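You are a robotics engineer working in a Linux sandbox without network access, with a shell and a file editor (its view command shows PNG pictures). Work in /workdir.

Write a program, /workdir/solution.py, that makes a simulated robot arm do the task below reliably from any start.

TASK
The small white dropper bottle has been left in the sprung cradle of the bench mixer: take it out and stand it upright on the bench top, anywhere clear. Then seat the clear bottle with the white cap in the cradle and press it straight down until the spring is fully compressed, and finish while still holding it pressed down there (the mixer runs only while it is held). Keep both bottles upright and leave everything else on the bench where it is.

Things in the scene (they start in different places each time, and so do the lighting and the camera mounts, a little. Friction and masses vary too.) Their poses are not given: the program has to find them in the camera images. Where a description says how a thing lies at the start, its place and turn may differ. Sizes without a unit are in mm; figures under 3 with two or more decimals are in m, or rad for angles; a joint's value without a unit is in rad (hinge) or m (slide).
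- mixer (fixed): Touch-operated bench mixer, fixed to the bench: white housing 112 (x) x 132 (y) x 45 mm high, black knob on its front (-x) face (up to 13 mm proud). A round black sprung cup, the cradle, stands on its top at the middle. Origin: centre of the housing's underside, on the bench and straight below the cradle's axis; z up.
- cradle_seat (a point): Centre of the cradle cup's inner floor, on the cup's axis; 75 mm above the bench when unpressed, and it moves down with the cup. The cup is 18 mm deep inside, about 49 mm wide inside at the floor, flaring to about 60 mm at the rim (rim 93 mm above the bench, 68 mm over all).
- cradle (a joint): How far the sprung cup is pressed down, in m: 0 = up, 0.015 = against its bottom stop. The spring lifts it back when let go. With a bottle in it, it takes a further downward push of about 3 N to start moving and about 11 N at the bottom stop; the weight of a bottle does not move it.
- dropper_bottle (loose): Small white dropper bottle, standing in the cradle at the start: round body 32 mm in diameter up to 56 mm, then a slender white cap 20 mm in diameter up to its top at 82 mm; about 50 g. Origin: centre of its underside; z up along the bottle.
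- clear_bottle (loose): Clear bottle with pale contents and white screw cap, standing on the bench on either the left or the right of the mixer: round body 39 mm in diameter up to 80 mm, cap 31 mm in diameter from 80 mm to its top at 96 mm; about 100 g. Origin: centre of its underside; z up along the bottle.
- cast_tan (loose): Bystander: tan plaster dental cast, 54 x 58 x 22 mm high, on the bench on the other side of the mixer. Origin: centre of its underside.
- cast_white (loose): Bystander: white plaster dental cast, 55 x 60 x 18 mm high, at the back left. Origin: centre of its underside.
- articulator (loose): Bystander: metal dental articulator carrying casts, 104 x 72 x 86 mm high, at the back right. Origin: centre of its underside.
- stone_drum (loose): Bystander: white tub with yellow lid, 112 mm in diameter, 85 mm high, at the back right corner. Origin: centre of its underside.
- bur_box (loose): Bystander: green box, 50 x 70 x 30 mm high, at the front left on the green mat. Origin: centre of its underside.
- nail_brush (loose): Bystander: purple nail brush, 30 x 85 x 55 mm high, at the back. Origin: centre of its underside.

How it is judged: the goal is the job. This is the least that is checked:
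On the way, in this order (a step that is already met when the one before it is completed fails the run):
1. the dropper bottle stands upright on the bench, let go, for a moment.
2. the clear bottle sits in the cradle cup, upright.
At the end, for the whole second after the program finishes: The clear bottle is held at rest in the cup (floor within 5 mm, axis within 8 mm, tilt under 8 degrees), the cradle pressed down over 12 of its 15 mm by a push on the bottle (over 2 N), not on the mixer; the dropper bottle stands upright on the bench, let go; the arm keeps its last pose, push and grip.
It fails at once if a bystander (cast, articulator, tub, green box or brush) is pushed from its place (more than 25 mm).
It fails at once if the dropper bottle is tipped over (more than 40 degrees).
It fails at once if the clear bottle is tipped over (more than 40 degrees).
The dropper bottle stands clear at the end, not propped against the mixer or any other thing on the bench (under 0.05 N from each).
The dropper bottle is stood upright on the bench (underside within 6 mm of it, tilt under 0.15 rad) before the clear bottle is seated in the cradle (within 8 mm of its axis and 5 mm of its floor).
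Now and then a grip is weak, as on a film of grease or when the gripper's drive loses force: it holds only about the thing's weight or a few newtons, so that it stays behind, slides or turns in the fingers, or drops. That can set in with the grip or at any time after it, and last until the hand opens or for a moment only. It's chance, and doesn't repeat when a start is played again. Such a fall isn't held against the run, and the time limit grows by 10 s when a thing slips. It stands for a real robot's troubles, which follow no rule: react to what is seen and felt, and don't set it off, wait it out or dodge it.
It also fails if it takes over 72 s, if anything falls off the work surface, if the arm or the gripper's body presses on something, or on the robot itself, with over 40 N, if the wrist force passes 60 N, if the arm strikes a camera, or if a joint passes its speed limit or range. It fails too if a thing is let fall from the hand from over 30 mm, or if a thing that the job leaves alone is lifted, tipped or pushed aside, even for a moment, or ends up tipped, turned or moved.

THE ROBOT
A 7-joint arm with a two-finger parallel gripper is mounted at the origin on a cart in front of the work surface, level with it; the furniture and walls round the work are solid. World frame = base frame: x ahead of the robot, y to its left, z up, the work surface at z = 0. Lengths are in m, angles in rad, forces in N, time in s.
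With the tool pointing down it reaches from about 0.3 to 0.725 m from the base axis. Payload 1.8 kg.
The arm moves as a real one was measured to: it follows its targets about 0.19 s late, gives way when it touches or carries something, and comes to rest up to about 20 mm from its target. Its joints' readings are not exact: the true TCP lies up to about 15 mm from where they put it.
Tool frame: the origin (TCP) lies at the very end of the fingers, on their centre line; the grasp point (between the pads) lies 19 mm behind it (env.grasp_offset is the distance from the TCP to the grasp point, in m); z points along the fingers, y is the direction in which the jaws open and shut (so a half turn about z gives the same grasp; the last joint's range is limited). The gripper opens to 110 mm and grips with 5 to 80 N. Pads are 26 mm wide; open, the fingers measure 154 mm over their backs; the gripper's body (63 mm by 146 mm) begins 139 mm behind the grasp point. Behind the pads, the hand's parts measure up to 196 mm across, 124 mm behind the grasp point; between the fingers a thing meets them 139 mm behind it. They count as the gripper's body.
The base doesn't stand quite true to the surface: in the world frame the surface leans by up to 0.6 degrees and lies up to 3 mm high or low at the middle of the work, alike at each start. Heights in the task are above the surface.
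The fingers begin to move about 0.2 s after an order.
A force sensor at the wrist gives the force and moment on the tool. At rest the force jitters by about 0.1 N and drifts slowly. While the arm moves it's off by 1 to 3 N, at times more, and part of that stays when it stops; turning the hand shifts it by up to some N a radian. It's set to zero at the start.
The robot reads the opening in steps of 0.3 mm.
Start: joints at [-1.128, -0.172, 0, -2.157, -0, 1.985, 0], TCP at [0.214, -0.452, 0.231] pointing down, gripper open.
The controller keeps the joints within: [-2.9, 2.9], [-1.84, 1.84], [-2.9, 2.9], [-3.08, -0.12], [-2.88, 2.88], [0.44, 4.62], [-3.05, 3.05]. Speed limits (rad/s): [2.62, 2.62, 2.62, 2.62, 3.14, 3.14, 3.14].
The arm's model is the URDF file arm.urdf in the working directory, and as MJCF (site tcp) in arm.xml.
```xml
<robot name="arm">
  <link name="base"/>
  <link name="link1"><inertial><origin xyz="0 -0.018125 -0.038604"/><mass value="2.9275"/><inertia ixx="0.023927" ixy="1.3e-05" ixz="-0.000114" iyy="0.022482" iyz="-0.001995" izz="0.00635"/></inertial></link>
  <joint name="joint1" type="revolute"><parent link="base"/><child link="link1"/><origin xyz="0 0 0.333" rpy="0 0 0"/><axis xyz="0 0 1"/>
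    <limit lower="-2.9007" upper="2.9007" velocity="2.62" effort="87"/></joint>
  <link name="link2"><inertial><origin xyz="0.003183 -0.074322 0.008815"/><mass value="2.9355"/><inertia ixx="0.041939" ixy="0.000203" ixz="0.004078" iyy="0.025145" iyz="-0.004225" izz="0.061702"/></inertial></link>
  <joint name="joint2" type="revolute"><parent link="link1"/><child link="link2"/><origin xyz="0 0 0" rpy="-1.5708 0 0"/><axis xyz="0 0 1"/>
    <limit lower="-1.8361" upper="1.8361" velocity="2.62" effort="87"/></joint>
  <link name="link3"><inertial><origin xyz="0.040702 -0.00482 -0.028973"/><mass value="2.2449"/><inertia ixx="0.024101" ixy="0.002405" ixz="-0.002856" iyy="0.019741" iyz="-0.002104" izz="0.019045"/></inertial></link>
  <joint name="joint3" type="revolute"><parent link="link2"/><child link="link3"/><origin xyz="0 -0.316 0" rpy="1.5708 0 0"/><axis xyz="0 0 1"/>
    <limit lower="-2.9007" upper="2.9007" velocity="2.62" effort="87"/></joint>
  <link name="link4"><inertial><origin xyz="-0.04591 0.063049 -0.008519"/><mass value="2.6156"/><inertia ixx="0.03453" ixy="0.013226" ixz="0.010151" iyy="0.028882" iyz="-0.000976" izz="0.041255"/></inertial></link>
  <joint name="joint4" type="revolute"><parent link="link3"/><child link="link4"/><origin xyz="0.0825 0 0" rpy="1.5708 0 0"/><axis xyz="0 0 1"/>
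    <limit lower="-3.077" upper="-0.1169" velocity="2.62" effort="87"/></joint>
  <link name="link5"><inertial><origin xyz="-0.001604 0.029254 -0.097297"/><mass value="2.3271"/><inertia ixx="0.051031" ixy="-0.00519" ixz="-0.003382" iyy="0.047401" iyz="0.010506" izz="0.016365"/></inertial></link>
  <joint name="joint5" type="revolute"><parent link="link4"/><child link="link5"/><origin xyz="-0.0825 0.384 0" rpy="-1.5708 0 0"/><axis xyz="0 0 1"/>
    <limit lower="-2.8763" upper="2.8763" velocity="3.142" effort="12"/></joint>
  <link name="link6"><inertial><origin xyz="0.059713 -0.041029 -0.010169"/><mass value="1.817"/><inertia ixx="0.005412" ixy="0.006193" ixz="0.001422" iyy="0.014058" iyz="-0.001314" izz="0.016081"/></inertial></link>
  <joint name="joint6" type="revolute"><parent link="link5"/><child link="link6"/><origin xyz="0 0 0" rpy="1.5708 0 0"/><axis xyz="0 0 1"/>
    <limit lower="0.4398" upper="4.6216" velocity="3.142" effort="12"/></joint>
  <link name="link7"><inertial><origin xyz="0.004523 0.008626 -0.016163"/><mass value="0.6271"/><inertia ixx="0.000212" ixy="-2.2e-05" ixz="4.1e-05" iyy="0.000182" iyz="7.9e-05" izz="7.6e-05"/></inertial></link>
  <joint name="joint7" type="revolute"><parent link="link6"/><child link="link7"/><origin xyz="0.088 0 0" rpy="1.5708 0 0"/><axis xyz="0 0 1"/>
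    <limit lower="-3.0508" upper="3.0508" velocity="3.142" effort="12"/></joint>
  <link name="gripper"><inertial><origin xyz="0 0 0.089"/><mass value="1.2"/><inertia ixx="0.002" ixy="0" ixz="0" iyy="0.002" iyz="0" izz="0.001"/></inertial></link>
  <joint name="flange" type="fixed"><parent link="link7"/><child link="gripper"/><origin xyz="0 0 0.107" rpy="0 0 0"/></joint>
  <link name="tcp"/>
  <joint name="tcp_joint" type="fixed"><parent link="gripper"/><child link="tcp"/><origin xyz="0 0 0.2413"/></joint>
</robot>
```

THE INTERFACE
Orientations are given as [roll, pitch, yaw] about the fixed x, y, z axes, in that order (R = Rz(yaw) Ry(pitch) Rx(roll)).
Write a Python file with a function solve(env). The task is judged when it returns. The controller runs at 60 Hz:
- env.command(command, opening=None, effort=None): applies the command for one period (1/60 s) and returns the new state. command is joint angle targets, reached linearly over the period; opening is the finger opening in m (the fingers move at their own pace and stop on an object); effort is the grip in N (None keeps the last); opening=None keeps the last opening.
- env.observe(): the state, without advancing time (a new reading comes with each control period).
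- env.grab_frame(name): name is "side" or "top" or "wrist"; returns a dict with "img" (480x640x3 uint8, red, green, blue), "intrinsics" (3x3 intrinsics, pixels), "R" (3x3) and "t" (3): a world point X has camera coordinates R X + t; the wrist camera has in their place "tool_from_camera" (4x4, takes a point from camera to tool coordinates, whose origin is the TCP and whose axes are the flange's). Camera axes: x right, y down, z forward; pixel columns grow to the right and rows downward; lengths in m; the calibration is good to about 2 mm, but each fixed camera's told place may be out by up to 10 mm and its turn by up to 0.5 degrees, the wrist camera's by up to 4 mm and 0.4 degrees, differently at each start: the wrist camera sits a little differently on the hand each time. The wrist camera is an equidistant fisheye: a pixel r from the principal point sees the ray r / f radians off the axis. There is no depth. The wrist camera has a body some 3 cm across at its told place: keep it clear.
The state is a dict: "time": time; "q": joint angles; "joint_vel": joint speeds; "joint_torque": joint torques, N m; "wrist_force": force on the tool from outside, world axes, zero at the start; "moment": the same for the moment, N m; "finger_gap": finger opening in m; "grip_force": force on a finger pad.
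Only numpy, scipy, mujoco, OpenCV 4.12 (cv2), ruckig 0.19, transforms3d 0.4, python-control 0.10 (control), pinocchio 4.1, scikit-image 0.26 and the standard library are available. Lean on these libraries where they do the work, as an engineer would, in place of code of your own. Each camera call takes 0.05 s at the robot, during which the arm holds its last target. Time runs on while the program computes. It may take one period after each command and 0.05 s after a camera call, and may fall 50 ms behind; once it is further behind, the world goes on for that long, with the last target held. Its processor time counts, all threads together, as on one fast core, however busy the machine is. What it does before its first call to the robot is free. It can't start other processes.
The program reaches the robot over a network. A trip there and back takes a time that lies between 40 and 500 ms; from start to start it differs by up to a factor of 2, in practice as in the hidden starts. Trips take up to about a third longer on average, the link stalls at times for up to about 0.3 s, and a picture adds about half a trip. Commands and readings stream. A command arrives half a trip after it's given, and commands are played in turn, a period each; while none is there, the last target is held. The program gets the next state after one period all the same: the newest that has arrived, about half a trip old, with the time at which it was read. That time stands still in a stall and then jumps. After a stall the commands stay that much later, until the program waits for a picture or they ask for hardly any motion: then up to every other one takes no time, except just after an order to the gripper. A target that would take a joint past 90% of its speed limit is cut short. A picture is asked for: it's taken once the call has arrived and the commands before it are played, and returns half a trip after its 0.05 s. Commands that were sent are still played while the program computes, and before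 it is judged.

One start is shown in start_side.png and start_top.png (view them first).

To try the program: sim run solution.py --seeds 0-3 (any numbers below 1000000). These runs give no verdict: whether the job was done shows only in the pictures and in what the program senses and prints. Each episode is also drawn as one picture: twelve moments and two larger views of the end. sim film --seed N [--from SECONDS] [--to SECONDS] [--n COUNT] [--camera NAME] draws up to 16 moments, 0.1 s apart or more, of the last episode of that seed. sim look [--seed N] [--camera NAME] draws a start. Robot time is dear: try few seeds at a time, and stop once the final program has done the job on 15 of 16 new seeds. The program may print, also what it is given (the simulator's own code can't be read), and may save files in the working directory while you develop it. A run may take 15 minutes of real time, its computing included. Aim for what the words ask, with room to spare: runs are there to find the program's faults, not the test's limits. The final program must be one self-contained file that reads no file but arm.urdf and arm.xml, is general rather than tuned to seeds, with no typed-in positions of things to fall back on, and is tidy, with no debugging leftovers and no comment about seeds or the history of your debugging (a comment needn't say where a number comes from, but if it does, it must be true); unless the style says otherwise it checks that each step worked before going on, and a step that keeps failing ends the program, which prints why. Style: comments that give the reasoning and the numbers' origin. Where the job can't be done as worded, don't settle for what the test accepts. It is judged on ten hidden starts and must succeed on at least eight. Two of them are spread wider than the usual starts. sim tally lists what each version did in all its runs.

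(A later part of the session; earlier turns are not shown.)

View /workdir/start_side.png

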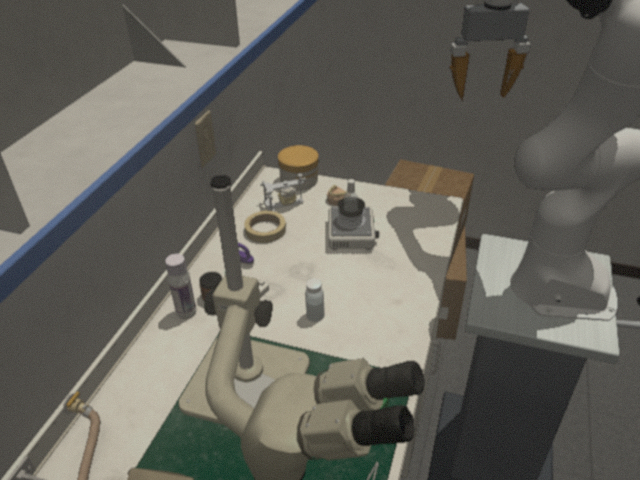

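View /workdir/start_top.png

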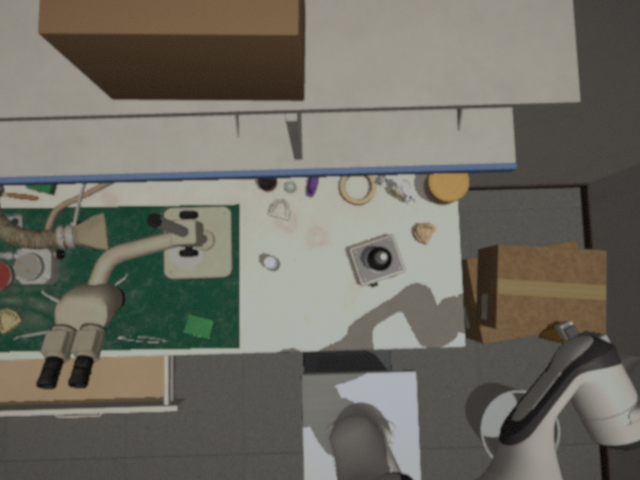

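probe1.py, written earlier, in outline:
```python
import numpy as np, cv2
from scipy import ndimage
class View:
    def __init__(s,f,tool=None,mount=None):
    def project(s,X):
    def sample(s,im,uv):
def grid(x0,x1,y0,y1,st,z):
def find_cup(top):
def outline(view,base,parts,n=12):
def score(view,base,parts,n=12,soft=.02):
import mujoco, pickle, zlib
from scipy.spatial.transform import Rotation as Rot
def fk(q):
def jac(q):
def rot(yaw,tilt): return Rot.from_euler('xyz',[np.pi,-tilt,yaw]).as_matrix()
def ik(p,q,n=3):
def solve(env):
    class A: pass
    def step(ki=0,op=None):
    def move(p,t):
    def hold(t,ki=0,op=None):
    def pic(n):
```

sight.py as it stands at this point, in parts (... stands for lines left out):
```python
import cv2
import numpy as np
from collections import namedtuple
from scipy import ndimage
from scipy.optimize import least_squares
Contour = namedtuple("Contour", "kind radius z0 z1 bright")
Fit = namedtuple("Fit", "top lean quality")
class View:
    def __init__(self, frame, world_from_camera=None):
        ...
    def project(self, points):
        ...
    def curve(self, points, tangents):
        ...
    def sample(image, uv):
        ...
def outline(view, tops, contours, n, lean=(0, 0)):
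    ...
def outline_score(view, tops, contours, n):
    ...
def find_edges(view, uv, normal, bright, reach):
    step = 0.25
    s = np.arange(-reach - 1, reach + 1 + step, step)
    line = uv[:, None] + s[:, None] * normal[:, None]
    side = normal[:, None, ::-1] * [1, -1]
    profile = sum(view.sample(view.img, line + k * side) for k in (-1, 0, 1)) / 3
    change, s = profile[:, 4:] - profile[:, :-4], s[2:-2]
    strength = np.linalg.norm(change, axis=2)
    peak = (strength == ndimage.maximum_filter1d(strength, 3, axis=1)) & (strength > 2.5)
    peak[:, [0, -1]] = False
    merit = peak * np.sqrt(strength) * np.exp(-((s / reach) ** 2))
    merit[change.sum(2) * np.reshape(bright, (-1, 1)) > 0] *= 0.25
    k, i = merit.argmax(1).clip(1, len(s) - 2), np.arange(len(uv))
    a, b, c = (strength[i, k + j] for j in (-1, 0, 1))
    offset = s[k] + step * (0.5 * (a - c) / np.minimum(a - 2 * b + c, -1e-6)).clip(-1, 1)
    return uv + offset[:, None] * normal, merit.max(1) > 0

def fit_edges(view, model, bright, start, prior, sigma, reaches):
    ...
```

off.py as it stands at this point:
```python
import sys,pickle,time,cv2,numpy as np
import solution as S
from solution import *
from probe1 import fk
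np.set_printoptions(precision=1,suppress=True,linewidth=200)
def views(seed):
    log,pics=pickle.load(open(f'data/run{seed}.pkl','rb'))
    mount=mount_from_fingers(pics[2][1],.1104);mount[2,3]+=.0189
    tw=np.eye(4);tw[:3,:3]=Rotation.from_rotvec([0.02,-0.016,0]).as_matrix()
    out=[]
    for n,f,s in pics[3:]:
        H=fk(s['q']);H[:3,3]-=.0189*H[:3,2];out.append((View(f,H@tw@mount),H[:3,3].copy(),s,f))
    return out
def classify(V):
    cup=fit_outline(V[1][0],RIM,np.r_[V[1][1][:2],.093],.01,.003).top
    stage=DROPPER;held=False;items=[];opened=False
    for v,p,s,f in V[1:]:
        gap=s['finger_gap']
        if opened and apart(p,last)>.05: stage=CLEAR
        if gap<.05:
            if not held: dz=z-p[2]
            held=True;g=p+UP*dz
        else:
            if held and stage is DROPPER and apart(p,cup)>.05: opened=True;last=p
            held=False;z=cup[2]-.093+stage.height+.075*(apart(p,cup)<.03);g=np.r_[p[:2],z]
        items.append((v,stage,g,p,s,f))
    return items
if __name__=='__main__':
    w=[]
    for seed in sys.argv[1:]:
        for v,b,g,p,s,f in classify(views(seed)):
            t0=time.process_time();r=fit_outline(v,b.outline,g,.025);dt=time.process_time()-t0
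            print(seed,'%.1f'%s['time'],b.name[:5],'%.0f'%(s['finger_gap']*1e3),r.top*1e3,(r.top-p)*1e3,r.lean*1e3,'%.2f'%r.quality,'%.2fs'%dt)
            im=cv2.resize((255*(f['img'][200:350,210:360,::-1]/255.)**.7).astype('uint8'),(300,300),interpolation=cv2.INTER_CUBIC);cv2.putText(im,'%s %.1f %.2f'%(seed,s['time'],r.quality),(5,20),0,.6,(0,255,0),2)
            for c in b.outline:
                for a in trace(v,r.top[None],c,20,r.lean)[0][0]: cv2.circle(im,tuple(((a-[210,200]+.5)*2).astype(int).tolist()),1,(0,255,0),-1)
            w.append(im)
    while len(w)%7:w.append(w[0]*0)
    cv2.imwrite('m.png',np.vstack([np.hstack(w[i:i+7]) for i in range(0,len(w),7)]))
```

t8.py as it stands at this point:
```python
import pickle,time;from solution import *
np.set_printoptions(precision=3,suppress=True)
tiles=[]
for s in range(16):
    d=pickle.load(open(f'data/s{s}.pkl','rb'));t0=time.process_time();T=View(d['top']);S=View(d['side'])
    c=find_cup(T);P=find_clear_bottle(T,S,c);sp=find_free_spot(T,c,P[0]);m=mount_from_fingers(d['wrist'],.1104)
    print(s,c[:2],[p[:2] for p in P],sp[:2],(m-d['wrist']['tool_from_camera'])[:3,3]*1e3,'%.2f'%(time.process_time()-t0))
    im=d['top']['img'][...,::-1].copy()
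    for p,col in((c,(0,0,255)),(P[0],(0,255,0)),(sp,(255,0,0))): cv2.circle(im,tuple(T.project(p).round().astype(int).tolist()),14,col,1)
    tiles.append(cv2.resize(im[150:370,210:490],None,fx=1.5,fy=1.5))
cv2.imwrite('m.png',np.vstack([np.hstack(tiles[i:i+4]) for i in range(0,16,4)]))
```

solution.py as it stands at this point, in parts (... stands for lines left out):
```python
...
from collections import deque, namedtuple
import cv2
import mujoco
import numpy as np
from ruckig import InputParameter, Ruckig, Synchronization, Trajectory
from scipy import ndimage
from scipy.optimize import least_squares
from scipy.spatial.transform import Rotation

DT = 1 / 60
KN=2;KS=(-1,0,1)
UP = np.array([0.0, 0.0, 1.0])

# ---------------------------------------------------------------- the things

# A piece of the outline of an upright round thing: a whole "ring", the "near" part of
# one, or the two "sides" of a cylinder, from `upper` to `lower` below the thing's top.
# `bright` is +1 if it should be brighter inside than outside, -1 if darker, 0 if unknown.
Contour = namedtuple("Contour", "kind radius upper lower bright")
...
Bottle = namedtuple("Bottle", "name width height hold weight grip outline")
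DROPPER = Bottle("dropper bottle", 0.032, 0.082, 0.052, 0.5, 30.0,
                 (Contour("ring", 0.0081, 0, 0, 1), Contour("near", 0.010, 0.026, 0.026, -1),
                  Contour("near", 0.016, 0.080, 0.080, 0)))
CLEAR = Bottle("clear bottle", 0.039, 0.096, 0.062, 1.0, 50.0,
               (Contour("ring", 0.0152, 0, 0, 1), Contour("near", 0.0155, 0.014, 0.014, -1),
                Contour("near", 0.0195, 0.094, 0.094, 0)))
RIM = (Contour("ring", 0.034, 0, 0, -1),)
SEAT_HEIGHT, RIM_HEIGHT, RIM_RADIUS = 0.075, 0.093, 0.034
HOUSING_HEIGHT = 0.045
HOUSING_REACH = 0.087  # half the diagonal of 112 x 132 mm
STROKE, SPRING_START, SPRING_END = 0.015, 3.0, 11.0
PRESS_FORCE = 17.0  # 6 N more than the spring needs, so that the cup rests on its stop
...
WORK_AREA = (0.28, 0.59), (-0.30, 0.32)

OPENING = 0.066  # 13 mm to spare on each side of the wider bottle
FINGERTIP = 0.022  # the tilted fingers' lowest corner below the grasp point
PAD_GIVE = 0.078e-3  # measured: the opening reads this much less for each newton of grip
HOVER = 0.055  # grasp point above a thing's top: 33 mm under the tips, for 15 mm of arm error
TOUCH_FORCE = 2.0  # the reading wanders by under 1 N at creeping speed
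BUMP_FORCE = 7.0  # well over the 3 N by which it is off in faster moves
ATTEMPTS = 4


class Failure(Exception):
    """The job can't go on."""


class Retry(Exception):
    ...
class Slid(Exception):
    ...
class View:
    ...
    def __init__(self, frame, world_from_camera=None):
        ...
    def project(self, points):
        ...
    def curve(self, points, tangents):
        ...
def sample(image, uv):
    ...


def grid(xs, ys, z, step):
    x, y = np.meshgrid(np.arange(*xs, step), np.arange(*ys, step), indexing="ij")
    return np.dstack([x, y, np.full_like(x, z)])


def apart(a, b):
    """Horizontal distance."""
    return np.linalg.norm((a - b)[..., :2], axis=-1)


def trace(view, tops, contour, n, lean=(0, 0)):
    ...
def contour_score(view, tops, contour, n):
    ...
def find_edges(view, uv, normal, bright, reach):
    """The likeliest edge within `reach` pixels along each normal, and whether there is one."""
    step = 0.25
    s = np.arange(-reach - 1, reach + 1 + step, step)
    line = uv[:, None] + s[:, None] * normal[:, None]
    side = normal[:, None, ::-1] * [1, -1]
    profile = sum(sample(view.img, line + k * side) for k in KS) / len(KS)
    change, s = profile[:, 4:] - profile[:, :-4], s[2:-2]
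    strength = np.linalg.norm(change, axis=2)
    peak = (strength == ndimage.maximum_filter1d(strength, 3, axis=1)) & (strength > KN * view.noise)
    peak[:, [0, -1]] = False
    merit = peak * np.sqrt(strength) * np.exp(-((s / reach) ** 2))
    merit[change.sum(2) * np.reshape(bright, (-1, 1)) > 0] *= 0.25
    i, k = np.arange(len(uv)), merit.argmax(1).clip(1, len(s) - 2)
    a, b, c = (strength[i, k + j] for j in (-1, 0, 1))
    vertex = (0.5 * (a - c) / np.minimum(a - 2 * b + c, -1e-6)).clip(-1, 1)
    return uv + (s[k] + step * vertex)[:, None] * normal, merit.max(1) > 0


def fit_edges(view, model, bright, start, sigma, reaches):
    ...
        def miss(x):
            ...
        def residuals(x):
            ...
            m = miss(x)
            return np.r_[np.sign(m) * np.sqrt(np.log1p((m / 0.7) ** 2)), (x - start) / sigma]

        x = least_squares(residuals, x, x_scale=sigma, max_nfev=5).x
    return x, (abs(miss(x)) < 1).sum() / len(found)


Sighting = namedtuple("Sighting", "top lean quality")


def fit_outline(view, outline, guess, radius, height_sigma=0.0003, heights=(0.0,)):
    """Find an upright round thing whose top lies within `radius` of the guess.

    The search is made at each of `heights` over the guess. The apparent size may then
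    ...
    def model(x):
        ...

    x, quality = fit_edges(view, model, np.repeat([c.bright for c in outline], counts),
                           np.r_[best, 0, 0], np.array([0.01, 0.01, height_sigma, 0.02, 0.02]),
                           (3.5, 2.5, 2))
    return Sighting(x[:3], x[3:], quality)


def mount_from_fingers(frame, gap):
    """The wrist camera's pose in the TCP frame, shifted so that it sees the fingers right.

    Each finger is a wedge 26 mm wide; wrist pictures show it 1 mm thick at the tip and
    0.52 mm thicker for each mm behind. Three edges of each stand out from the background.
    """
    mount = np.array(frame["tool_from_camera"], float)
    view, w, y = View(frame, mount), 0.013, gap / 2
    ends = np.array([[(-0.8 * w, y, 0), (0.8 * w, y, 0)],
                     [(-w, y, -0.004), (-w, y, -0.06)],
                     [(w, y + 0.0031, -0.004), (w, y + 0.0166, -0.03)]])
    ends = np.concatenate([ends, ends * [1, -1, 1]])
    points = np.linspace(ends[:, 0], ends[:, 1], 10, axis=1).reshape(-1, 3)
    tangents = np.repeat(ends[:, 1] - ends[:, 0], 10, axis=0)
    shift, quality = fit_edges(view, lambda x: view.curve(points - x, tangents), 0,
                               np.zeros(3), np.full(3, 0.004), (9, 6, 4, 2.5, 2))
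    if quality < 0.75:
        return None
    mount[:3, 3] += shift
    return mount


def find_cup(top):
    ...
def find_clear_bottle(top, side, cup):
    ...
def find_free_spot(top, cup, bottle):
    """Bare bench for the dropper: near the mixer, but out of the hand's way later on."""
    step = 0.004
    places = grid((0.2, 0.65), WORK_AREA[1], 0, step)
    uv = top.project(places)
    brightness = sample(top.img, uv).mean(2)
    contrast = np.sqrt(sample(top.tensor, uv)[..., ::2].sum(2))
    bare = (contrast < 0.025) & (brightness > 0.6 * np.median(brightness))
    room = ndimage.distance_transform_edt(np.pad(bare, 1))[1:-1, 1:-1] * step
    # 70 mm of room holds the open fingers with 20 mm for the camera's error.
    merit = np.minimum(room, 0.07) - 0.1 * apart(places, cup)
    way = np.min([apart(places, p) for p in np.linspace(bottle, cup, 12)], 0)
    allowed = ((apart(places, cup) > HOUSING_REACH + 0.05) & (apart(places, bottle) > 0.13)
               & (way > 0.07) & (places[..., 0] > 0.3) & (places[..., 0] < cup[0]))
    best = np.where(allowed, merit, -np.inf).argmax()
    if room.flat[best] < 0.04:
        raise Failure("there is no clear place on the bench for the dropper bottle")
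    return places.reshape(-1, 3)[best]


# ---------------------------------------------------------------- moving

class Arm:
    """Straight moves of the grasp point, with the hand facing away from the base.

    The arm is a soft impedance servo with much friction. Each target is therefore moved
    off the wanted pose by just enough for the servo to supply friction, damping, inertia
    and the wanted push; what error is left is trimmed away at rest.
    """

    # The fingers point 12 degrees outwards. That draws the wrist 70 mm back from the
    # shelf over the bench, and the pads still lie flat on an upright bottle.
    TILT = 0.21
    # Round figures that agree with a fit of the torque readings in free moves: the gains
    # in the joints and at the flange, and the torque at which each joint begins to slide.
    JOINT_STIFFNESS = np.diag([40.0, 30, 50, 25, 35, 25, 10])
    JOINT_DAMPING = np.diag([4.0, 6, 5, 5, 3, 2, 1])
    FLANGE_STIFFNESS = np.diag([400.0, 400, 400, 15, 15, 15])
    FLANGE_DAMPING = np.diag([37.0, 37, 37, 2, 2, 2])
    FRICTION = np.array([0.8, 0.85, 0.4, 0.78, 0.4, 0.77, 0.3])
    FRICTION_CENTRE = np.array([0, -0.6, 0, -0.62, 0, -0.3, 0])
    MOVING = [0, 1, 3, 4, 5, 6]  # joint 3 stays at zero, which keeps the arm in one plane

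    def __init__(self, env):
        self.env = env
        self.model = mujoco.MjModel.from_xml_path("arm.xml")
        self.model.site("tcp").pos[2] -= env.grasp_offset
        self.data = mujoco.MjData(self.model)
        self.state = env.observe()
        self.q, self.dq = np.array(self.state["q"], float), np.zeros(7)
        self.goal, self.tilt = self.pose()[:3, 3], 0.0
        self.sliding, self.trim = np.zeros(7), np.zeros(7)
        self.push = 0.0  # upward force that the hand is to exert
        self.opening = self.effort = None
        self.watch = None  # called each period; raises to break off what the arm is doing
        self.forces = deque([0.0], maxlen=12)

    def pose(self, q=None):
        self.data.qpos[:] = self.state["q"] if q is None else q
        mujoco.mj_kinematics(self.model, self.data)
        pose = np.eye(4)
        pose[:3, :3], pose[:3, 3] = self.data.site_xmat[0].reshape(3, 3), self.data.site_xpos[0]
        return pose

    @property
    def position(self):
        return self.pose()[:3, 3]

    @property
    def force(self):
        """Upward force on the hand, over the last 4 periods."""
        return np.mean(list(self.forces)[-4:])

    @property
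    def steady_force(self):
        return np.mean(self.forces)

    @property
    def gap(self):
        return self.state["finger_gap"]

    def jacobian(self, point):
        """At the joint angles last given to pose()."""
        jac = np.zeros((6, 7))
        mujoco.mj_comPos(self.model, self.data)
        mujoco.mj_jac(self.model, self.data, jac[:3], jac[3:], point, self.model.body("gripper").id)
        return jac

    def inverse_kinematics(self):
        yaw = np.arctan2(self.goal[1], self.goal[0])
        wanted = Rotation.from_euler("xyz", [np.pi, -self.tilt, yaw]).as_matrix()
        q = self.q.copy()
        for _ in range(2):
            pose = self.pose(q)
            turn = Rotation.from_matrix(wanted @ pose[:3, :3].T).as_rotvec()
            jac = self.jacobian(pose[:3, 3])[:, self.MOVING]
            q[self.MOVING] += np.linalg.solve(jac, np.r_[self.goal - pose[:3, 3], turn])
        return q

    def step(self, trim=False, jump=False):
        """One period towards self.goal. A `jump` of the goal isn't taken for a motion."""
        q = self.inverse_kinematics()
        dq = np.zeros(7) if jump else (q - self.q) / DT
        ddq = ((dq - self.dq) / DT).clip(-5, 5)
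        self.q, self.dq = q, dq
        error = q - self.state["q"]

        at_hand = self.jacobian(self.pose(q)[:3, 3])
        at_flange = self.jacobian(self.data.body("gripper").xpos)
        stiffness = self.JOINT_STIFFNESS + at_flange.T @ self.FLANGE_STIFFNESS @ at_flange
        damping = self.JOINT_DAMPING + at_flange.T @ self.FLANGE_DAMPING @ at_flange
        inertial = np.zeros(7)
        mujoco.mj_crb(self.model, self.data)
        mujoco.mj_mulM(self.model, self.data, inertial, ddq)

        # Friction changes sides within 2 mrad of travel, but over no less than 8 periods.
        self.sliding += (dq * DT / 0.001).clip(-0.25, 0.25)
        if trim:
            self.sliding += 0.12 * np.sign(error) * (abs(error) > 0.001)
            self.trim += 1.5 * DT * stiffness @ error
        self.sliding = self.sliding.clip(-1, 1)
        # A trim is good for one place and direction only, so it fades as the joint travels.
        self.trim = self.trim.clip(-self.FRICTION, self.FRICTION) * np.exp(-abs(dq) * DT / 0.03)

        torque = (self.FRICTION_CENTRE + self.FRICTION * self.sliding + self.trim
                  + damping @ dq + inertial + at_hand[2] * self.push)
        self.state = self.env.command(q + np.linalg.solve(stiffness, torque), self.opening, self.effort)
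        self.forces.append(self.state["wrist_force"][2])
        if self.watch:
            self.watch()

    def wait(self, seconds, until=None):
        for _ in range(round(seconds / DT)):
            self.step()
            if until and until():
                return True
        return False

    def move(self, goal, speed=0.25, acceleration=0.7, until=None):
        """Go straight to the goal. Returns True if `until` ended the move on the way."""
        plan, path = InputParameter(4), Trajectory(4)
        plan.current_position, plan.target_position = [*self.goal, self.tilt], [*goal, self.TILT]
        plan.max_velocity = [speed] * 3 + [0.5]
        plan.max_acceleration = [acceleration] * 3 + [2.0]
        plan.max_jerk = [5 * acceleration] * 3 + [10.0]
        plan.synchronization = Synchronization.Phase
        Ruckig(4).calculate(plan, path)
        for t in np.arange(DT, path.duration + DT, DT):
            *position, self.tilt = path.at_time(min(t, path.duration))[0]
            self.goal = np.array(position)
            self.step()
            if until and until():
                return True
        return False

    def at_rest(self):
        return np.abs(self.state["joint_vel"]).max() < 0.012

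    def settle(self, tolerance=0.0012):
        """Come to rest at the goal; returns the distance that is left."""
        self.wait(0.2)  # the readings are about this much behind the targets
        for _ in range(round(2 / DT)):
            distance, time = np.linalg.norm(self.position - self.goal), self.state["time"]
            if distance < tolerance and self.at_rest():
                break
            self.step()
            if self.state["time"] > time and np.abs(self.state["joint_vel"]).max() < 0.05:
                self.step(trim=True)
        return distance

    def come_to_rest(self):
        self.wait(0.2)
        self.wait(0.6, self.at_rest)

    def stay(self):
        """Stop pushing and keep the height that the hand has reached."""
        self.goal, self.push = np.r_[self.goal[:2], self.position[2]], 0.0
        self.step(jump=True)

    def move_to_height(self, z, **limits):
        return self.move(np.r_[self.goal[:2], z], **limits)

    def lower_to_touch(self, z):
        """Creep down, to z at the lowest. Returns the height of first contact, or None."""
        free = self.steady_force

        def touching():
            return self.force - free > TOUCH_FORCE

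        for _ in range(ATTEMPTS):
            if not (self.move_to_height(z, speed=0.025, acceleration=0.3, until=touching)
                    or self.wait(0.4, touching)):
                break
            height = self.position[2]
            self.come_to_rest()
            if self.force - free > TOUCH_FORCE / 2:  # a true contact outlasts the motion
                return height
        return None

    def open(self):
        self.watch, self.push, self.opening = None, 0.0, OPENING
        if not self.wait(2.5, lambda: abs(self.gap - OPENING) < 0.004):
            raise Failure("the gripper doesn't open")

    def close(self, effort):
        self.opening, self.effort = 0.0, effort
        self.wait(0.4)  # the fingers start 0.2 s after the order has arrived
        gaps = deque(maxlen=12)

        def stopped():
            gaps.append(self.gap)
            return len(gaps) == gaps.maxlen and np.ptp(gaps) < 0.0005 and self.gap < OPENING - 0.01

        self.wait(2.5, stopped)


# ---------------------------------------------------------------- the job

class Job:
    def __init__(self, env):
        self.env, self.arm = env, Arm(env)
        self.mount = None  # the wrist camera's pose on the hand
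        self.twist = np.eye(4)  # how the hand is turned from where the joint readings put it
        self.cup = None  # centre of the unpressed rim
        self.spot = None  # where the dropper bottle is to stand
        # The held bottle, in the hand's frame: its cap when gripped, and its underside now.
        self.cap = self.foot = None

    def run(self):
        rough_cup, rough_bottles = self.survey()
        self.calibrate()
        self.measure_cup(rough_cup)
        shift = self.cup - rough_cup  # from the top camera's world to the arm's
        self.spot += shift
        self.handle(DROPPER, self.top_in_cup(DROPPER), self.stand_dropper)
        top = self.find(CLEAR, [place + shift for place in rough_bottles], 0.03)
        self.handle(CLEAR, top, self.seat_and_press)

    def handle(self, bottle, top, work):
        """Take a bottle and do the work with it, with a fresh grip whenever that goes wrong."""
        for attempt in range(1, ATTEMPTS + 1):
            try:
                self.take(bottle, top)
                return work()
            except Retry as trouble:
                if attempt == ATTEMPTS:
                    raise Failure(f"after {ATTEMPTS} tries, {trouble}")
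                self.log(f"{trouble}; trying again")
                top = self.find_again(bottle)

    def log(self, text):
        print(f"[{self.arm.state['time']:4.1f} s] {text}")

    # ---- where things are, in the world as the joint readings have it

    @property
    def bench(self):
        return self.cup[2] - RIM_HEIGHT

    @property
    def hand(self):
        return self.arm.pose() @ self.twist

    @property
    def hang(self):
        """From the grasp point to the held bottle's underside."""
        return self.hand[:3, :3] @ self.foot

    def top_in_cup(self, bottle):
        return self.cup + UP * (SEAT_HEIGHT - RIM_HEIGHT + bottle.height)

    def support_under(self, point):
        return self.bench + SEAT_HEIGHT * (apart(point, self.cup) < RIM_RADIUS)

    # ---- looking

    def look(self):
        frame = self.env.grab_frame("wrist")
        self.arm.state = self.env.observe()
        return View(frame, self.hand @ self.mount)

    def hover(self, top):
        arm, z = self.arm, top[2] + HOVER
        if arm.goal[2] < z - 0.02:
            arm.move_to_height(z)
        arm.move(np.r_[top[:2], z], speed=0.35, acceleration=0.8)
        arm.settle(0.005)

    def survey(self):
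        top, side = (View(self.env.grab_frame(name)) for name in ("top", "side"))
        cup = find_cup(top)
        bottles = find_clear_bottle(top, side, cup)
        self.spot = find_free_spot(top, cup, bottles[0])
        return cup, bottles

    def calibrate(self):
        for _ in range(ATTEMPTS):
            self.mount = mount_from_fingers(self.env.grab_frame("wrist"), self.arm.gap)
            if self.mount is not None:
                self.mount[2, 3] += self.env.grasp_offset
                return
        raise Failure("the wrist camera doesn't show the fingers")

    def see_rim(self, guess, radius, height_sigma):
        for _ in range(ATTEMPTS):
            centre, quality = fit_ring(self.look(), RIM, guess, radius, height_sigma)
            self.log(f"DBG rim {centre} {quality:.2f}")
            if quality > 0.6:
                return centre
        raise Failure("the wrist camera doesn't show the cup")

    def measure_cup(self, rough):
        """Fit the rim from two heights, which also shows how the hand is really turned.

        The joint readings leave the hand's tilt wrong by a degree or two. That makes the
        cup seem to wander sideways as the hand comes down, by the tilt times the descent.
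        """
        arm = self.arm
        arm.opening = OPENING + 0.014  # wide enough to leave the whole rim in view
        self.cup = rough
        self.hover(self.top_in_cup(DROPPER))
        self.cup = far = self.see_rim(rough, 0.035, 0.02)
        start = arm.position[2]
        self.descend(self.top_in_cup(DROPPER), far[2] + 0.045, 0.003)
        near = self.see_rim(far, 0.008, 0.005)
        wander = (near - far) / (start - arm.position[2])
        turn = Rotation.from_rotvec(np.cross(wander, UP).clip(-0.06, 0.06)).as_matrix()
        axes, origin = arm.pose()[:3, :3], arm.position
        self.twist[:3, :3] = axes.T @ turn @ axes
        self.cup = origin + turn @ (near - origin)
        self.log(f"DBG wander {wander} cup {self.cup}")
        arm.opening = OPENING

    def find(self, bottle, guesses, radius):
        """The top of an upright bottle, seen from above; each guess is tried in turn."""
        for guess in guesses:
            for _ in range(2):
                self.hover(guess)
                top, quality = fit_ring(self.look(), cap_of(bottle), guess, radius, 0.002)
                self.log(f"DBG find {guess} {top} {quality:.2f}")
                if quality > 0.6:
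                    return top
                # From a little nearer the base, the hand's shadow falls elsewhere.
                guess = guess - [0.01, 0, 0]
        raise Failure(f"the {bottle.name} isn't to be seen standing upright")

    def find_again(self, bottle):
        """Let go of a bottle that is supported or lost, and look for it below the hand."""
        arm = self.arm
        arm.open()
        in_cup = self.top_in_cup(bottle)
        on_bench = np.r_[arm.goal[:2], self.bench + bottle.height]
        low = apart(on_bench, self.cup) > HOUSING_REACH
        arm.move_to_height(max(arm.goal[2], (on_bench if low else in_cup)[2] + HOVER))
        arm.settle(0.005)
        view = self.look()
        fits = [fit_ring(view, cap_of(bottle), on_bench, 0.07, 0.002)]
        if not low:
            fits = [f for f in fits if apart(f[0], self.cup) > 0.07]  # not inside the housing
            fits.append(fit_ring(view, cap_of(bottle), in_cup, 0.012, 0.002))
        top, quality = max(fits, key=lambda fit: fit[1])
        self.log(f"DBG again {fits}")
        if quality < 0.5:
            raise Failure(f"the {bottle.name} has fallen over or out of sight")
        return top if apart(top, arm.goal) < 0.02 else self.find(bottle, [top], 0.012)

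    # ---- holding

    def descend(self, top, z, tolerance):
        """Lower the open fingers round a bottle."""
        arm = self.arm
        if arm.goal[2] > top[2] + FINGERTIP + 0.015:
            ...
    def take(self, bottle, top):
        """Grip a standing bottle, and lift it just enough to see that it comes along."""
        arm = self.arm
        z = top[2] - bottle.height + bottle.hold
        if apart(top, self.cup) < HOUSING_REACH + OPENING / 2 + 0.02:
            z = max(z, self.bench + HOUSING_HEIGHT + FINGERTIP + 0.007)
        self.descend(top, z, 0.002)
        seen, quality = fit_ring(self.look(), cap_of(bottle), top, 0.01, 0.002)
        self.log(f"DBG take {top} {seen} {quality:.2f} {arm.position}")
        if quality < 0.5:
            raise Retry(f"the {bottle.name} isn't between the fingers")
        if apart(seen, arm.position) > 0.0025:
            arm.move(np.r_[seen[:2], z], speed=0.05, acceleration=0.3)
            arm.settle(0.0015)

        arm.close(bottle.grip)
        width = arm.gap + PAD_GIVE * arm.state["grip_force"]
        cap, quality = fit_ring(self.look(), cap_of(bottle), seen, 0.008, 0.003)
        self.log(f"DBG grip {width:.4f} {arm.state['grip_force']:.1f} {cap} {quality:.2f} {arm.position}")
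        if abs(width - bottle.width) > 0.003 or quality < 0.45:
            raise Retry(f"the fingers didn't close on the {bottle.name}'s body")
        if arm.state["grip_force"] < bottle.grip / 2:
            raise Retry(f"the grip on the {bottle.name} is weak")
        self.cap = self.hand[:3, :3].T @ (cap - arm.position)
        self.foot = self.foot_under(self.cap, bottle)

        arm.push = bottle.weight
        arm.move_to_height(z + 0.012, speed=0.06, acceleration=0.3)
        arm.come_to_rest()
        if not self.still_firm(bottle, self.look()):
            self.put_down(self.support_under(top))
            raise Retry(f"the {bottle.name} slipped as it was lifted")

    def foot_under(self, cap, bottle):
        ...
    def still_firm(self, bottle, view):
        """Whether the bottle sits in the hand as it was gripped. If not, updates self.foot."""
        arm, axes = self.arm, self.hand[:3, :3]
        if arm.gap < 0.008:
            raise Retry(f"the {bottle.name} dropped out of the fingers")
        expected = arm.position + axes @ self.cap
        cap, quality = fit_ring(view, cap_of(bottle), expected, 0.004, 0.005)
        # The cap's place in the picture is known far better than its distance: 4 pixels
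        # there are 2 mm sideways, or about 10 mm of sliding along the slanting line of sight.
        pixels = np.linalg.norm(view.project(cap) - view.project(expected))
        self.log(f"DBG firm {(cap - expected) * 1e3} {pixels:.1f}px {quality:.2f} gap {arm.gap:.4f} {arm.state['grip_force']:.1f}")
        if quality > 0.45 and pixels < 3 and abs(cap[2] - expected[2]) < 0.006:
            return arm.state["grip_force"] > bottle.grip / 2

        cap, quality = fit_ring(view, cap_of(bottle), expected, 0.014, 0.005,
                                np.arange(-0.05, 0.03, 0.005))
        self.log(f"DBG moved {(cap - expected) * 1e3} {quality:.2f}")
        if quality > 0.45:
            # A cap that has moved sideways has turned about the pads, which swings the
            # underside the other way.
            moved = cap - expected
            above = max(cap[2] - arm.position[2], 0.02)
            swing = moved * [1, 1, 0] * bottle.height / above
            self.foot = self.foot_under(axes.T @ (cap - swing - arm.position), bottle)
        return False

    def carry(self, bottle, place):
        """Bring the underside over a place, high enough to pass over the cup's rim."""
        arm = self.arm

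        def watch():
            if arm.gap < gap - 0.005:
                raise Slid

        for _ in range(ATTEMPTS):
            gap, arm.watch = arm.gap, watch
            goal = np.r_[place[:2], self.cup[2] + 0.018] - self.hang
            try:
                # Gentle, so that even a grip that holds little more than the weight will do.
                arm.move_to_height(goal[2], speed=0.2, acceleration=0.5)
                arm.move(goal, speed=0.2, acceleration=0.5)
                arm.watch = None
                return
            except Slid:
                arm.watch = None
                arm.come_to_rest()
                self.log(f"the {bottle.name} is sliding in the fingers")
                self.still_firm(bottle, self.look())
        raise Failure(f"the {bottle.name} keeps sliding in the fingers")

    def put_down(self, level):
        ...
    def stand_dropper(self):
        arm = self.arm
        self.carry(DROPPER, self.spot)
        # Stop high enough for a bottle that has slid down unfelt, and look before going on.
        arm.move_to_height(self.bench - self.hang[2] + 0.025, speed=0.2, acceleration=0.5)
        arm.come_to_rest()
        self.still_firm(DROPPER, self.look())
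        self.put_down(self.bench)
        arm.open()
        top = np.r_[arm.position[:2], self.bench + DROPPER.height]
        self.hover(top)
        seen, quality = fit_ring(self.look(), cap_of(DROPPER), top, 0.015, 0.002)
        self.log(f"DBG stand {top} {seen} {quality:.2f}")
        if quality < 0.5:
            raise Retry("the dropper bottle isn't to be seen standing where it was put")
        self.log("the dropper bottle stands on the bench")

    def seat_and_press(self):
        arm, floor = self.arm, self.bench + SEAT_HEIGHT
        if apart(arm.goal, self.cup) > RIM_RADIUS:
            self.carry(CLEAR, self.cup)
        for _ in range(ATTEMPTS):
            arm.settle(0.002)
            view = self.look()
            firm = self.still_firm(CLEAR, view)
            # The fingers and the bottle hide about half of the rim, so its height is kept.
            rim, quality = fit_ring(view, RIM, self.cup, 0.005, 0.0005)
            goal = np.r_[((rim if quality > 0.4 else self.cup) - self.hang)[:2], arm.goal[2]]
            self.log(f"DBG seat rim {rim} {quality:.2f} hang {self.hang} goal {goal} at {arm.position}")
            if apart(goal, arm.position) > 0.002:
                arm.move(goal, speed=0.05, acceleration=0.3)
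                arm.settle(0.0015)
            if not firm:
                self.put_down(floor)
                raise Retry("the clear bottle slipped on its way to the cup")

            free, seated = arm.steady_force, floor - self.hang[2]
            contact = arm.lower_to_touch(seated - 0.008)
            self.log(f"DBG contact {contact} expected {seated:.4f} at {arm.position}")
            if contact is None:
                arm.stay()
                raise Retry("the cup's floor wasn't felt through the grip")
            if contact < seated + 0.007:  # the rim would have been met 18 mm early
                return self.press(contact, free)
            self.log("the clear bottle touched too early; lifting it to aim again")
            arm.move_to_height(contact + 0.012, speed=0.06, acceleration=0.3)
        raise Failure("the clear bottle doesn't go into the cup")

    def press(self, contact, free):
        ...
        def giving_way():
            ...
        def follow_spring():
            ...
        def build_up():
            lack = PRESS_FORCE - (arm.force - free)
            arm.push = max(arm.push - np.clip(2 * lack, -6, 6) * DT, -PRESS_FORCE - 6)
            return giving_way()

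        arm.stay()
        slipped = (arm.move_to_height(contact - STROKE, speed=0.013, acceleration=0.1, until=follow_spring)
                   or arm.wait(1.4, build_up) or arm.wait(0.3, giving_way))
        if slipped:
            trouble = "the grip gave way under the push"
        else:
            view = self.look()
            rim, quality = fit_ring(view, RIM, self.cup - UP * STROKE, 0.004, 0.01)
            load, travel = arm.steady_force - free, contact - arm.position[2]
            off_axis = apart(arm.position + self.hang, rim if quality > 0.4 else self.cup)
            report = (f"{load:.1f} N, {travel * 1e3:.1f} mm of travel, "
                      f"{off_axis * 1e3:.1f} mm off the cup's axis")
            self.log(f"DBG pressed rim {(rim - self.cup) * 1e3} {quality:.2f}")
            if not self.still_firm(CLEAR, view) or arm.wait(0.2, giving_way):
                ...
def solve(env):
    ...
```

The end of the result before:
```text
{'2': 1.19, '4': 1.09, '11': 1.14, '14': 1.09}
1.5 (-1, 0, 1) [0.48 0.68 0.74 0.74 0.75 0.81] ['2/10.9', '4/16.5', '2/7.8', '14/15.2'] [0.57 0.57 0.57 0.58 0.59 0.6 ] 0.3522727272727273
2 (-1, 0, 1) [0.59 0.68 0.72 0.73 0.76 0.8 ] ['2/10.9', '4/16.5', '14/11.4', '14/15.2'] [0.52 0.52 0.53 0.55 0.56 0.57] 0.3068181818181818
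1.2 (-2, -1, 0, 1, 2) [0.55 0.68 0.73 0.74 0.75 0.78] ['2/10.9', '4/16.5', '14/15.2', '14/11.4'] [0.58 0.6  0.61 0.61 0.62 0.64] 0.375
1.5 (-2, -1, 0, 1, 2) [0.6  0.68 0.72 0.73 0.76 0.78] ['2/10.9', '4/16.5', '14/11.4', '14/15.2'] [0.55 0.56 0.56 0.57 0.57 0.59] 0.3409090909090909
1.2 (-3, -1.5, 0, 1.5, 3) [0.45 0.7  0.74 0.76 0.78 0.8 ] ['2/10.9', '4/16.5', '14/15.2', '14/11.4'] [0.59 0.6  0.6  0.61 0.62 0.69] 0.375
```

```bash
cd /workdir; python - <<'E'
s=open('solution.py').read()
def between(a,b,new):
    global s
    i=s.index(a);j=s.index(b,i);s=s[:i]+new+s[j:]
def rep(a,b):
    global s
    assert s.count(a)==1,a
    s=s.replace(a,b)
rep("KN=2;KS=(-1,0,1)\n","");rep("KN * view.noise","2 * view.noise");rep("for k in KS) / len(KS)","for k in (-1, 0, 1)) / 3")
rep('''ATTEMPTS = 4
''','''SEEN = 0.45  # fit quality: bottles in view gave 0.5 to 1, clutter and bare bench up to 0.4
HALF_SEEN = 0.35  # for an outline of which the fingers and the bottle may hide half
ATTEMPTS = 4
''')
rep('''def apart(a, b):''','''def around(point, radius):
    """A level grid with 1 mm steps about a point."""
    return point + grid((-radius, radius), (-radius, radius), 0, 0.001)


def apart(a, b):''')
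between('Sighting = namedtuple','def mount_from','''def fit_outline(view, outline, tops, height_sigma=0.0003):
    """Find an upright round thing whose top is in a 1 mm grid; returns it and a quality.

    The apparent size may change the height by about height_sigma. Only the rim is large
    and sharp enough for that: the bottles' heights follow from the rim's.
    """
    scores = [contour_score(view, tops, c, 24 if c.kind == "ring" else 12) for c in outline]
    # A thing may seem to lean by 0.03, which shifts each contour in step with its depth.
    slack = [2 * int(30 * c.lower + 0.25) + 1 for c in outline]
    total = sum(ndimage.maximum_filter(s, k) for s, k in zip(scores, slack))
    best = tops.reshape(-1, 3)[total.argmax()]
    counts = [48 if c.kind == "ring" else 20 for c in outline]

    def model(x):
        parts = [trace(view, x[None, :3], c, n, x[3:]) for c, n in zip(outline, counts)]
        return [np.concatenate([p[i][0] for p in parts]) for i in (0, 1)]

    x, on_edges = fit_edges(view, model, np.repeat([c.bright for c in outline], counts),
                            np.r_[best, 0, 0], np.array([0.01, 0.01, height_sigma, 0.02, 0.02]),
                            (3.5, 2.5, 2))
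    top, lean = x[:3], np.r_[x[3:], 0]
    # Clutter has an edge near every point, but seldom one that runs the right way.
    aligned = np.mean([contour_score(view, top - lean * c.lower, c, 32) for c in outline])
    return top, (on_edges + aligned) / 2


''')
rep('''    @property
    def gap(self):
        return self.state["finger_gap"]
''','''    @property
    def gap(self):
        return self.state["finger_gap"]

    @property
    def held_width(self):
        return self.gap + PAD_GIVE * self.state["grip_force"]
''')
rep("fit_ring(self.look(), RIM, guess, radius, height_sigma)","fit_outline(self.look(), RIM, around(guess, radius), height_sigma)")
rep('''            if quality > 0.6:
                return centre''','''            if quality > SEEN:
                return centre''')
between('    def find(self','    # ---- holding','''    def see(self, bottle, guess, radius):
        """The top of an upright bottle near the guess, from where the hand is; or None."""
        top, quality = fit_outline(self.look(), bottle.outline, around(guess, radius))
        self.log(f"DBG see {bottle.name[:5]} {guess} {top} {quality:.2f} at {self.arm.position}")
        return top if quality > SEEN else None

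    def find(self, bottle, guesses, radius):
        """Look from above at each guess in turn until the bottle is seen."""
        for guess in guesses:
            # A second look, from further out, shows more of the bottle's side.
            for outwards in (0, 0.02):
                self.hover(guess + [outwards, 0, 0])
                top = self.see(bottle, guess, radius)
                if top is not None:
                    return top
        raise Failure(f"the {bottle.name} isn't to be seen standing upright")

    def let_go(self, bottle):
        """Open and draw the fingers straight up. Returns the bottle's top if it stands below."""
        arm = self.arm
        arm.open()
        below = np.r_[arm.goal[:2], self.support_under(arm.goal) + bottle.height]
        arm.move_to_height(max(arm.goal[2], below[2] + HOVER))
        arm.settle(0.005)
        return self.see(bottle, below, 0.018)

    def find_again(self, bottle):
        """Let go of a bottle that is supported or already lost, and find where it stands."""
        top = self.let_go(bottle)
        if top is not None:
            return top
        # From higher up and 50 mm further in, the fingers hide nothing of where it fell.
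        arm, in_cup = self.arm, self.top_in_cup(bottle)
        bench = around(np.r_[arm.goal[:2], self.bench + bottle.height], 0.08)
        arm.move_to_height(in_cup[2] + HOVER)
        arm.move(arm.goal - [0.05, 0, 0])
        arm.settle(0.005)
        view = self.look()
        fits = [fit_outline(view, bottle.outline, tops) for tops in (around(in_cup, 0.012), bench)]
        self.log(f"DBG again {fits}")
        if apart(fits[1][0], self.cup) < 0.07:  # that would be inside the housing
            del fits[1]
        top, quality = max(fits, key=lambda fit: fit[1])
        if quality < SEEN:
            raise Failure(f"the {bottle.name} has fallen over or out of sight")
        return self.find(bottle, [top], 0.012)

''')
between('        seen, quality = fit_ring(self.look(), cap_of(bottle), top, 0.01','        if arm.state["grip_force"] < bottle.grip / 2','''        seen = self.see(bottle, top, 0.012)
        if seen is None:
            raise Retry(f"the {bottle.name} isn't between the fingers")
        if apart(seen, arm.position) > 0.0025:
            arm.move(np.r_[seen[:2], z], speed=0.05, acceleration=0.3)
            arm.settle(0.0015)

        arm.close(bottle.grip)
        cap = self.see(bottle, seen, 0.008)
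        self.log(f"DBG grip {arm.held_width:.4f} {arm.state['grip_force']:.1f}")
        if cap is None or abs(arm.held_width - bottle.width) > 0.004:
            raise Retry(f"the fingers didn't close on the {bottle.name}'s body")
''')
between('        expected = arm.position + axes @ self.cap','    def carry','''        expected = arm.position + axes @ self.cap
        cap, quality = fit_outline(view, bottle.outline, around(expected, 0.004))
        # Two pixels are 1 mm sideways, or 5 mm of sliding along the slanting line of sight.
        pixels = np.linalg.norm(view.project(cap) - view.project(expected))
        self.log(f"DBG firm {pixels:.1f}px {quality:.2f} width {arm.held_width:.4f} {arm.state['grip_force']:.1f}")
        if quality > SEEN and pixels < 2:
            return arm.state["grip_force"] > bottle.grip / 2

        # The cap can only have moved in the pads' middle plane. The camera is well off
        # that plane, so one picture tells sliding (up) from turning (outwards).
        outwards = np.cross(UP, axes[:, 1])
        moves = grid((-0.02, 0.02), (-0.055, 0.03), 0, 0.001) @ np.array([outwards, UP, UP])
        cap, quality = fit_outline(view, bottle.outline[:2], expected + moves)
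        self.log(f"DBG moved {(cap - expected) * 1e3} {quality:.2f}")
        if quality > HALF_SEEN:
            # Turning about the pads, some 35 mm under the cap, swings the foot the other way.
            swing = outwards * ((cap - expected) @ outwards) * bottle.height / 0.035
            self.foot = self.foot_under(axes.T @ (cap - swing - arm.position), bottle)
        return False

''')
rep('''            if arm.gap < gap - 0.005:
''','''            if arm.held_width < width - 0.004:  # both caps are 8 mm or more narrower
''')
rep("gap, arm.watch = arm.gap, watch","width, arm.watch = arm.held_width, watch")
between('''        arm.open()
        top = np.r_[arm.position[:2], self.bench''','            raise Retry("the dropper bottle isn','''        if self.let_go(DROPPER) is None:
''')
rep('''            # The fingers and the bottle hide about half of the rim, so its height is kept.
            rim, quality = fit_ring(view, RIM, self.cup, 0.005, 0.0005)
            goal = np.r_[((rim if quality > 0.4 else self.cup) - self.hang)[:2], arm.goal[2]]
            self.log(f"DBG seat rim {rim} {quality:.2f} hang {self.hang} goal {goal} at {arm.position}")
''','''            goal = np.r_[(self.rim_past_bottle(view, self.cup) - self.hang)[:2], arm.goal[2]]
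            self.log(f"DBG seat hang {self.hang} goal {goal} at {arm.position}")
''')
rep('''            rim, quality = fit_ring(view, RIM, self.cup - UP * STROKE, 0.004, 0.01)
''','''            rim = self.rim_past_bottle(view, self.cup - UP * STROKE)
''')
rep("rim if quality > 0.4 else self.cup)\n","rim)\n")
rep('''            self.log(f"DBG pressed rim {(rim - self.cup) * 1e3} {quality:.2f}")
''','')
rep('''    def see(self, bottle''','''    def rim_past_bottle(self, view, expected):
        """The rim's centre from the part that a held bottle leaves in view, if that will do."""
        centre, quality = fit_outline(view, RIM, around(expected, 0.005))
        self.log(f"DBG rim past {(centre - expected) * 1e3} {quality:.2f}")
        return centre if quality > HALF_SEEN else expected

    def see(self, bottle''')
open('solution.py','w').write(s)
E
grep -n "fit_ring\|cap_of" solution.py
cat > off2.py <<'E'
import pickle,sys,numpy as np,time
from solution import *
from probe1 import fk
np.set_printoptions(precision=1,suppress=True)
# in-hand search: start from a wrong expectation (as if the bottle had slid / turned) and see if the true cap comes back
for seed in sys.argv[1:]:
    log,pics=pickle.load(open(f'data/run{seed}.pkl','rb'))
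    mount=mount_from_fingers(pics[2][1],.1104);mount[2,3]+=.0189
    tw=np.eye(4);tw[:3,:3]=Rotation.from_rotvec([0.02,-0.016,0]).as_matrix()
    for n,f,s in pics[3:]:
        if s['finger_gap']>.05: continue
        b=DROPPER if s['finger_gap']<.032 else CLEAR
        H=fk(s['q']);H[:3,3]-=.0189*H[:3,2];H=H@tw;v=View(f,H@mount)
        cap,q=fit_outline(v,b.outline,around(H[:3,3]+UP*.028,.012));out=np.cross(UP,H[:3,1]);line=[]
        for d in(UP*.006,UP*.012,UP*.03,-UP*.015,out*.005+UP*.01):
            e=cap+d;c,q1=fit_outline(v,b.outline,around(e,.004));px=np.linalg.norm(v.project(c)-v.project(e))
            c2,q2=fit_outline(v,b.outline[:2],e+grid((-0.02,0.02),(-0.055,0.03),0,0.001)@np.array([out,UP,UP]))
            line.append('%s %.1fpx err %.1f q%.2f'%('FIRM' if q1>SEEN and px<2 else 'slip',px,np.linalg.norm(c2-cap)*1e3,q2))
        print(seed,'%.1f %.2f'%(s['time'],q),' | '.join(line))
print(out)
E
python off2.py 4 11 14; python - <<'E'
import pickle,numpy as np
from solution import *
np.set_printoptions(precision=3,suppress=True)
for s in range(16):
    d=pickle.load(open(f'data/s{s}.pkl','rb'));T=View(d['top']);S=View(d['side'])
    c=find_cup(T);P=find_clear_bottle(T,S,c);sp=find_free_spot(T,c,P[0]);m=mount_from_fingers(d['wrist'],.1104)
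    print(s,c[:2],[p[:2] for p in P],sp[:2],(m-d['wrist']['tool_from_camera'])[:3,3]*1e3)
E
```

```text
4 6.7 0.90 slip 2.8px err 0.8 q0.99 | slip 5.6px err 0.8 q0.99 | slip 6.5px err 0.8 q0.99 | slip 5.9px err 0.8 q0.99 | slip 6.8px err 0.8 q0.99
4 7.7 0.87 slip 2.8px err 0.2 q0.99 | slip 5.4px err 0.2 q0.99 | slip 5.4px err 0.2 q0.99 | slip 5.8px err 0.2 q0.99 | slip 6.9px err 0.2 q0.99
4 11.1 0.84 slip 2.8px err 0.1 q0.99 | slip 5.4px err 0.1 q0.99 | slip 8.1px err 0.1 q0.99 | slip 5.7px err 0.1 q0.99 | slip 7.0px err 0.1 q0.99
4 19.1 0.84 slip 2.4px err 0.1 q0.92 | slip 4.7px err 0.1 q0.92 | slip 9.9px err 0.1 q0.92 | slip 3.7px err 0.1 q0.92 | slip 8.5px err 0.1 q0.92
4 20.1 0.85 slip 2.3px err 0.8 q0.89 | slip 4.9px err 0.8 q0.89 | slip 9.6px err 0.8 q0.89 | slip 3.7px err 0.8 q0.89 | slip 8.6px err 0.8 q0.89
4 23.3 0.78 slip 2.1px err 0.2 q0.83 | slip 4.1px err 0.2 q0.83 | slip 9.9px err 0.2 q0.83 | slip 3.8px err 0.2 q0.83 | slip 8.3px err 0.2 q0.83
4 28.6 0.77 slip 2.1px err 4.1 q0.90 | slip 3.9px err 4.1 q0.90 | slip 9.7px err 4.1 q0.90 | slip 4.1px err 4.1 q0.90 | slip 7.7px err 4.1 q0.90
11 7.2 0.72 slip 2.7px err 0.9 q0.73 | slip 5.4px err 0.9 q0.73 | slip 4.0px err 0.9 q0.73 | slip 6.3px err 0.9 q0.73 | slip 6.5px err 0.9 q0.73
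11 8.3 0.71 slip 2.8px err 0.9 q0.73 | slip 5.4px err 0.9 q0.73 | slip 3.8px err 0.9 q0.73 | slip 5.5px err 0.9 q0.73 | slip 6.5px err 0.9 q0.73
11 11.7 0.82 slip 2.6px err 2.0 q0.93 | slip 5.2px err 2.0 q0.93 | slip 3.1px err 2.0 q0.93 | slip 6.5px err 2.0 q0.93 | slip 7.6px err 2.0 q0.93
11 20.5 0.79 FIRM 1.9px err 3.0 q0.82 | slip 3.4px err 3.0 q0.82 | slip 10.1px err 3.0 q0.82 | slip 4.3px err 3.0 q0.82 | slip 8.2px err 3.0 q0.82
11 21.5 0.78 FIRM 2.0px err 3.0 q0.80 | slip 3.6px err 3.0 q0.80 | slip 10.2px err 3.0 q0.80 | slip 4.2px err 3.0 q0.80 | slip 8.1px err 3.0 q0.80
11 24.2 0.82 FIRM 1.9px err 3.9 q0.87 | slip 3.4px err 3.9 q0.87 | slip 10.1px err 3.9 q0.87 | slip 4.3px err 3.9 q0.87 | slip 8.3px err 3.9 q0.87
11 29.5 0.84 FIRM 1.7px err 2.9 q0.88 | slip 3.5px err 2.9 q0.88 | slip 10.1px err 2.9 q0.88 | slip 4.2px err 2.9 q0.88 | slip 8.4px err 2.9 q0.88
14 7.0 0.83 slip 3.1px err 2.9 q0.90 | slip 5.7px err 2.9 q0.90 | slip 2.2px err 2.9 q0.90 | slip 5.4px err 2.9 q0.90 | slip 6.7px err 2.9 q0.90
14 8.0 0.75 slip 3.1px err 2.9 q0.85 | slip 5.9px err 2.9 q0.85 | slip 3.0px err 2.9 q0.85 | slip 5.9px err 2.9 q0.85 | slip 6.1px err 2.9 q0.85
14 11.4 0.72 slip 2.6px err 2.1 q0.84 | slip 5.2px err 2.1 q0.84 | slip 3.9px err 2.1 q0.84 | slip 5.9px err 2.1 q0.84 | slip 7.8px err 2.1 q0.84
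14 26.5 0.74 slip 2.7px err 5.1 q0.86 | slip 5.5px err 5.1 q0.86 | slip 7.8px err 5.1 q0.86 | slip 5.2px err 5.1 q0.86 | slip 8.3px err 5.1 q0.86
14 27.5 0.71 slip 2.5px err 2.2 q0.81 | slip 5.4px err 2.2 q0.81 | slip 7.2px err 2.2 q0.81 | slip 5.2px err 2.2 q0.81 | slip 8.2px err 2.2 q0.81
14 31.1 0.79 slip 2.7px err 0.1 q0.82 | slip 5.5px err 0.1 q0.82 | slip 13.3px err 0.1 q0.82 | slip 5.0px err 0.1 q0.82 | slip 7.7px err 0.1 q0.82
14 37.2 0.81 slip 2.8px err 1.0 q0.85 | slip 5.1px err 1.0 q0.85 | slip 12.8px err 1.0 q0.85 | slip 5.0px err 1.0 q0.85 | slip 7.6px err 1.0 q0.85
[ 1.  -0.1  0. ]
0 [ 0.496 -0.068] [array([0.517, 0.183]), array([0.484, 0.228]), array([ 0.589, -0.264])] [ 0.36  -0.044] [ 2.419 -1.69   2.786]
1 [0.442 0.072] [array([ 0.49 , -0.189]), array([ 0.475, -0.237]), array([0.544, 0.3  ])] [0.32  0.008] [1.864 2.048 1.746]
2 [0.508 0.022] [array([0.469, 0.237]), array([0.466, 0.186]), array([0.484, 0.285])] [0.372 0.04 ] [ 2.874 -1.305  0.575]
3 [ 0.518 -0.072] [array([0.448, 0.246]), array([0.571, 0.282]), array([0.58 , 0.216])] [ 0.384 -0.104] [-0.024 -0.689  3.171]
4 [0.518 0.024] [array([ 0.466, -0.198]), array([ 0.493, -0.153]), array([0.535, 0.288])] [0.38  0.044] [-0.559 -0.884 -1.428]
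5 [ 0.482 -0.062] [array([0.463, 0.258]), array([0.439, 0.303]), array([0.538, 0.288])] [ 0.348 -0.032] [-2.888 -1.632 -0.307]
6 [0.522 0.028] [array([ 0.493, -0.264]), array([0.586, 0.168]), array([ 0.508, -0.213])] [0.384 0.036] [ 0.47  -1.859  4.37 ]
7 [ 0.476 -0.018] [array([ 0.529, -0.264]), array([0.559, 0.222]), array([0.571, 0.291])] [ 0.336 -0.02 ] [0.691 0.154 2.079]
8 [ 0.448 -0.026] [array([0.514, 0.177]), array([0.496, 0.129]), array([0.538, 0.285])] [ 0.312 -0.008] [0.983 0.578 2.123]
9 [0.53  0.018] [array([0.397, 0.198]), array([0.373, 0.243]), array([0.544, 0.294])] [ 0.392 -0.02 ] [-0.138 -2.382  1.774]
10 [ 0.498 -0.07 ] [array([ 0.442, -0.21 ]), array([ 0.457, -0.156]), array([0.55 , 0.291])] [ 0.36 -0.06] [ 2.464  1.95  -0.644]
11 [ 0.47  -0.096] [array([ 0.454, -0.219]), array([0.586, 0.24 ]), array([0.565, 0.288])] [0.468 0.048] [ 3.302 -2.106 -0.732]
12 [0.496 0.086] [array([ 0.466, -0.168]), array([ 0.49 , -0.213]), array([ 0.49 , -0.123])] [0.36  0.104] [-1.169 -0.141  3.945]
13 [0.498 0.006] [array([ 0.484, -0.204]), array([ 0.448, -0.24 ]), array([ 0.448, -0.168])] [0.36 0.  ] [ 0.007 -2.878  2.269]
14 [ 0.45 -0.04] [array([0.514, 0.264]), array([0.574, 0.297]), array([0.562, 0.192])] [0.408 0.1  ] [ 1.678 -1.452  1.756]
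15 [0.478 0.016] [array([ 0.448, -0.231]), array([ 0.421, -0.186]), array([0.535, 0.291])] [0.344 0.048] [-0.044  3.14   3.805]
```

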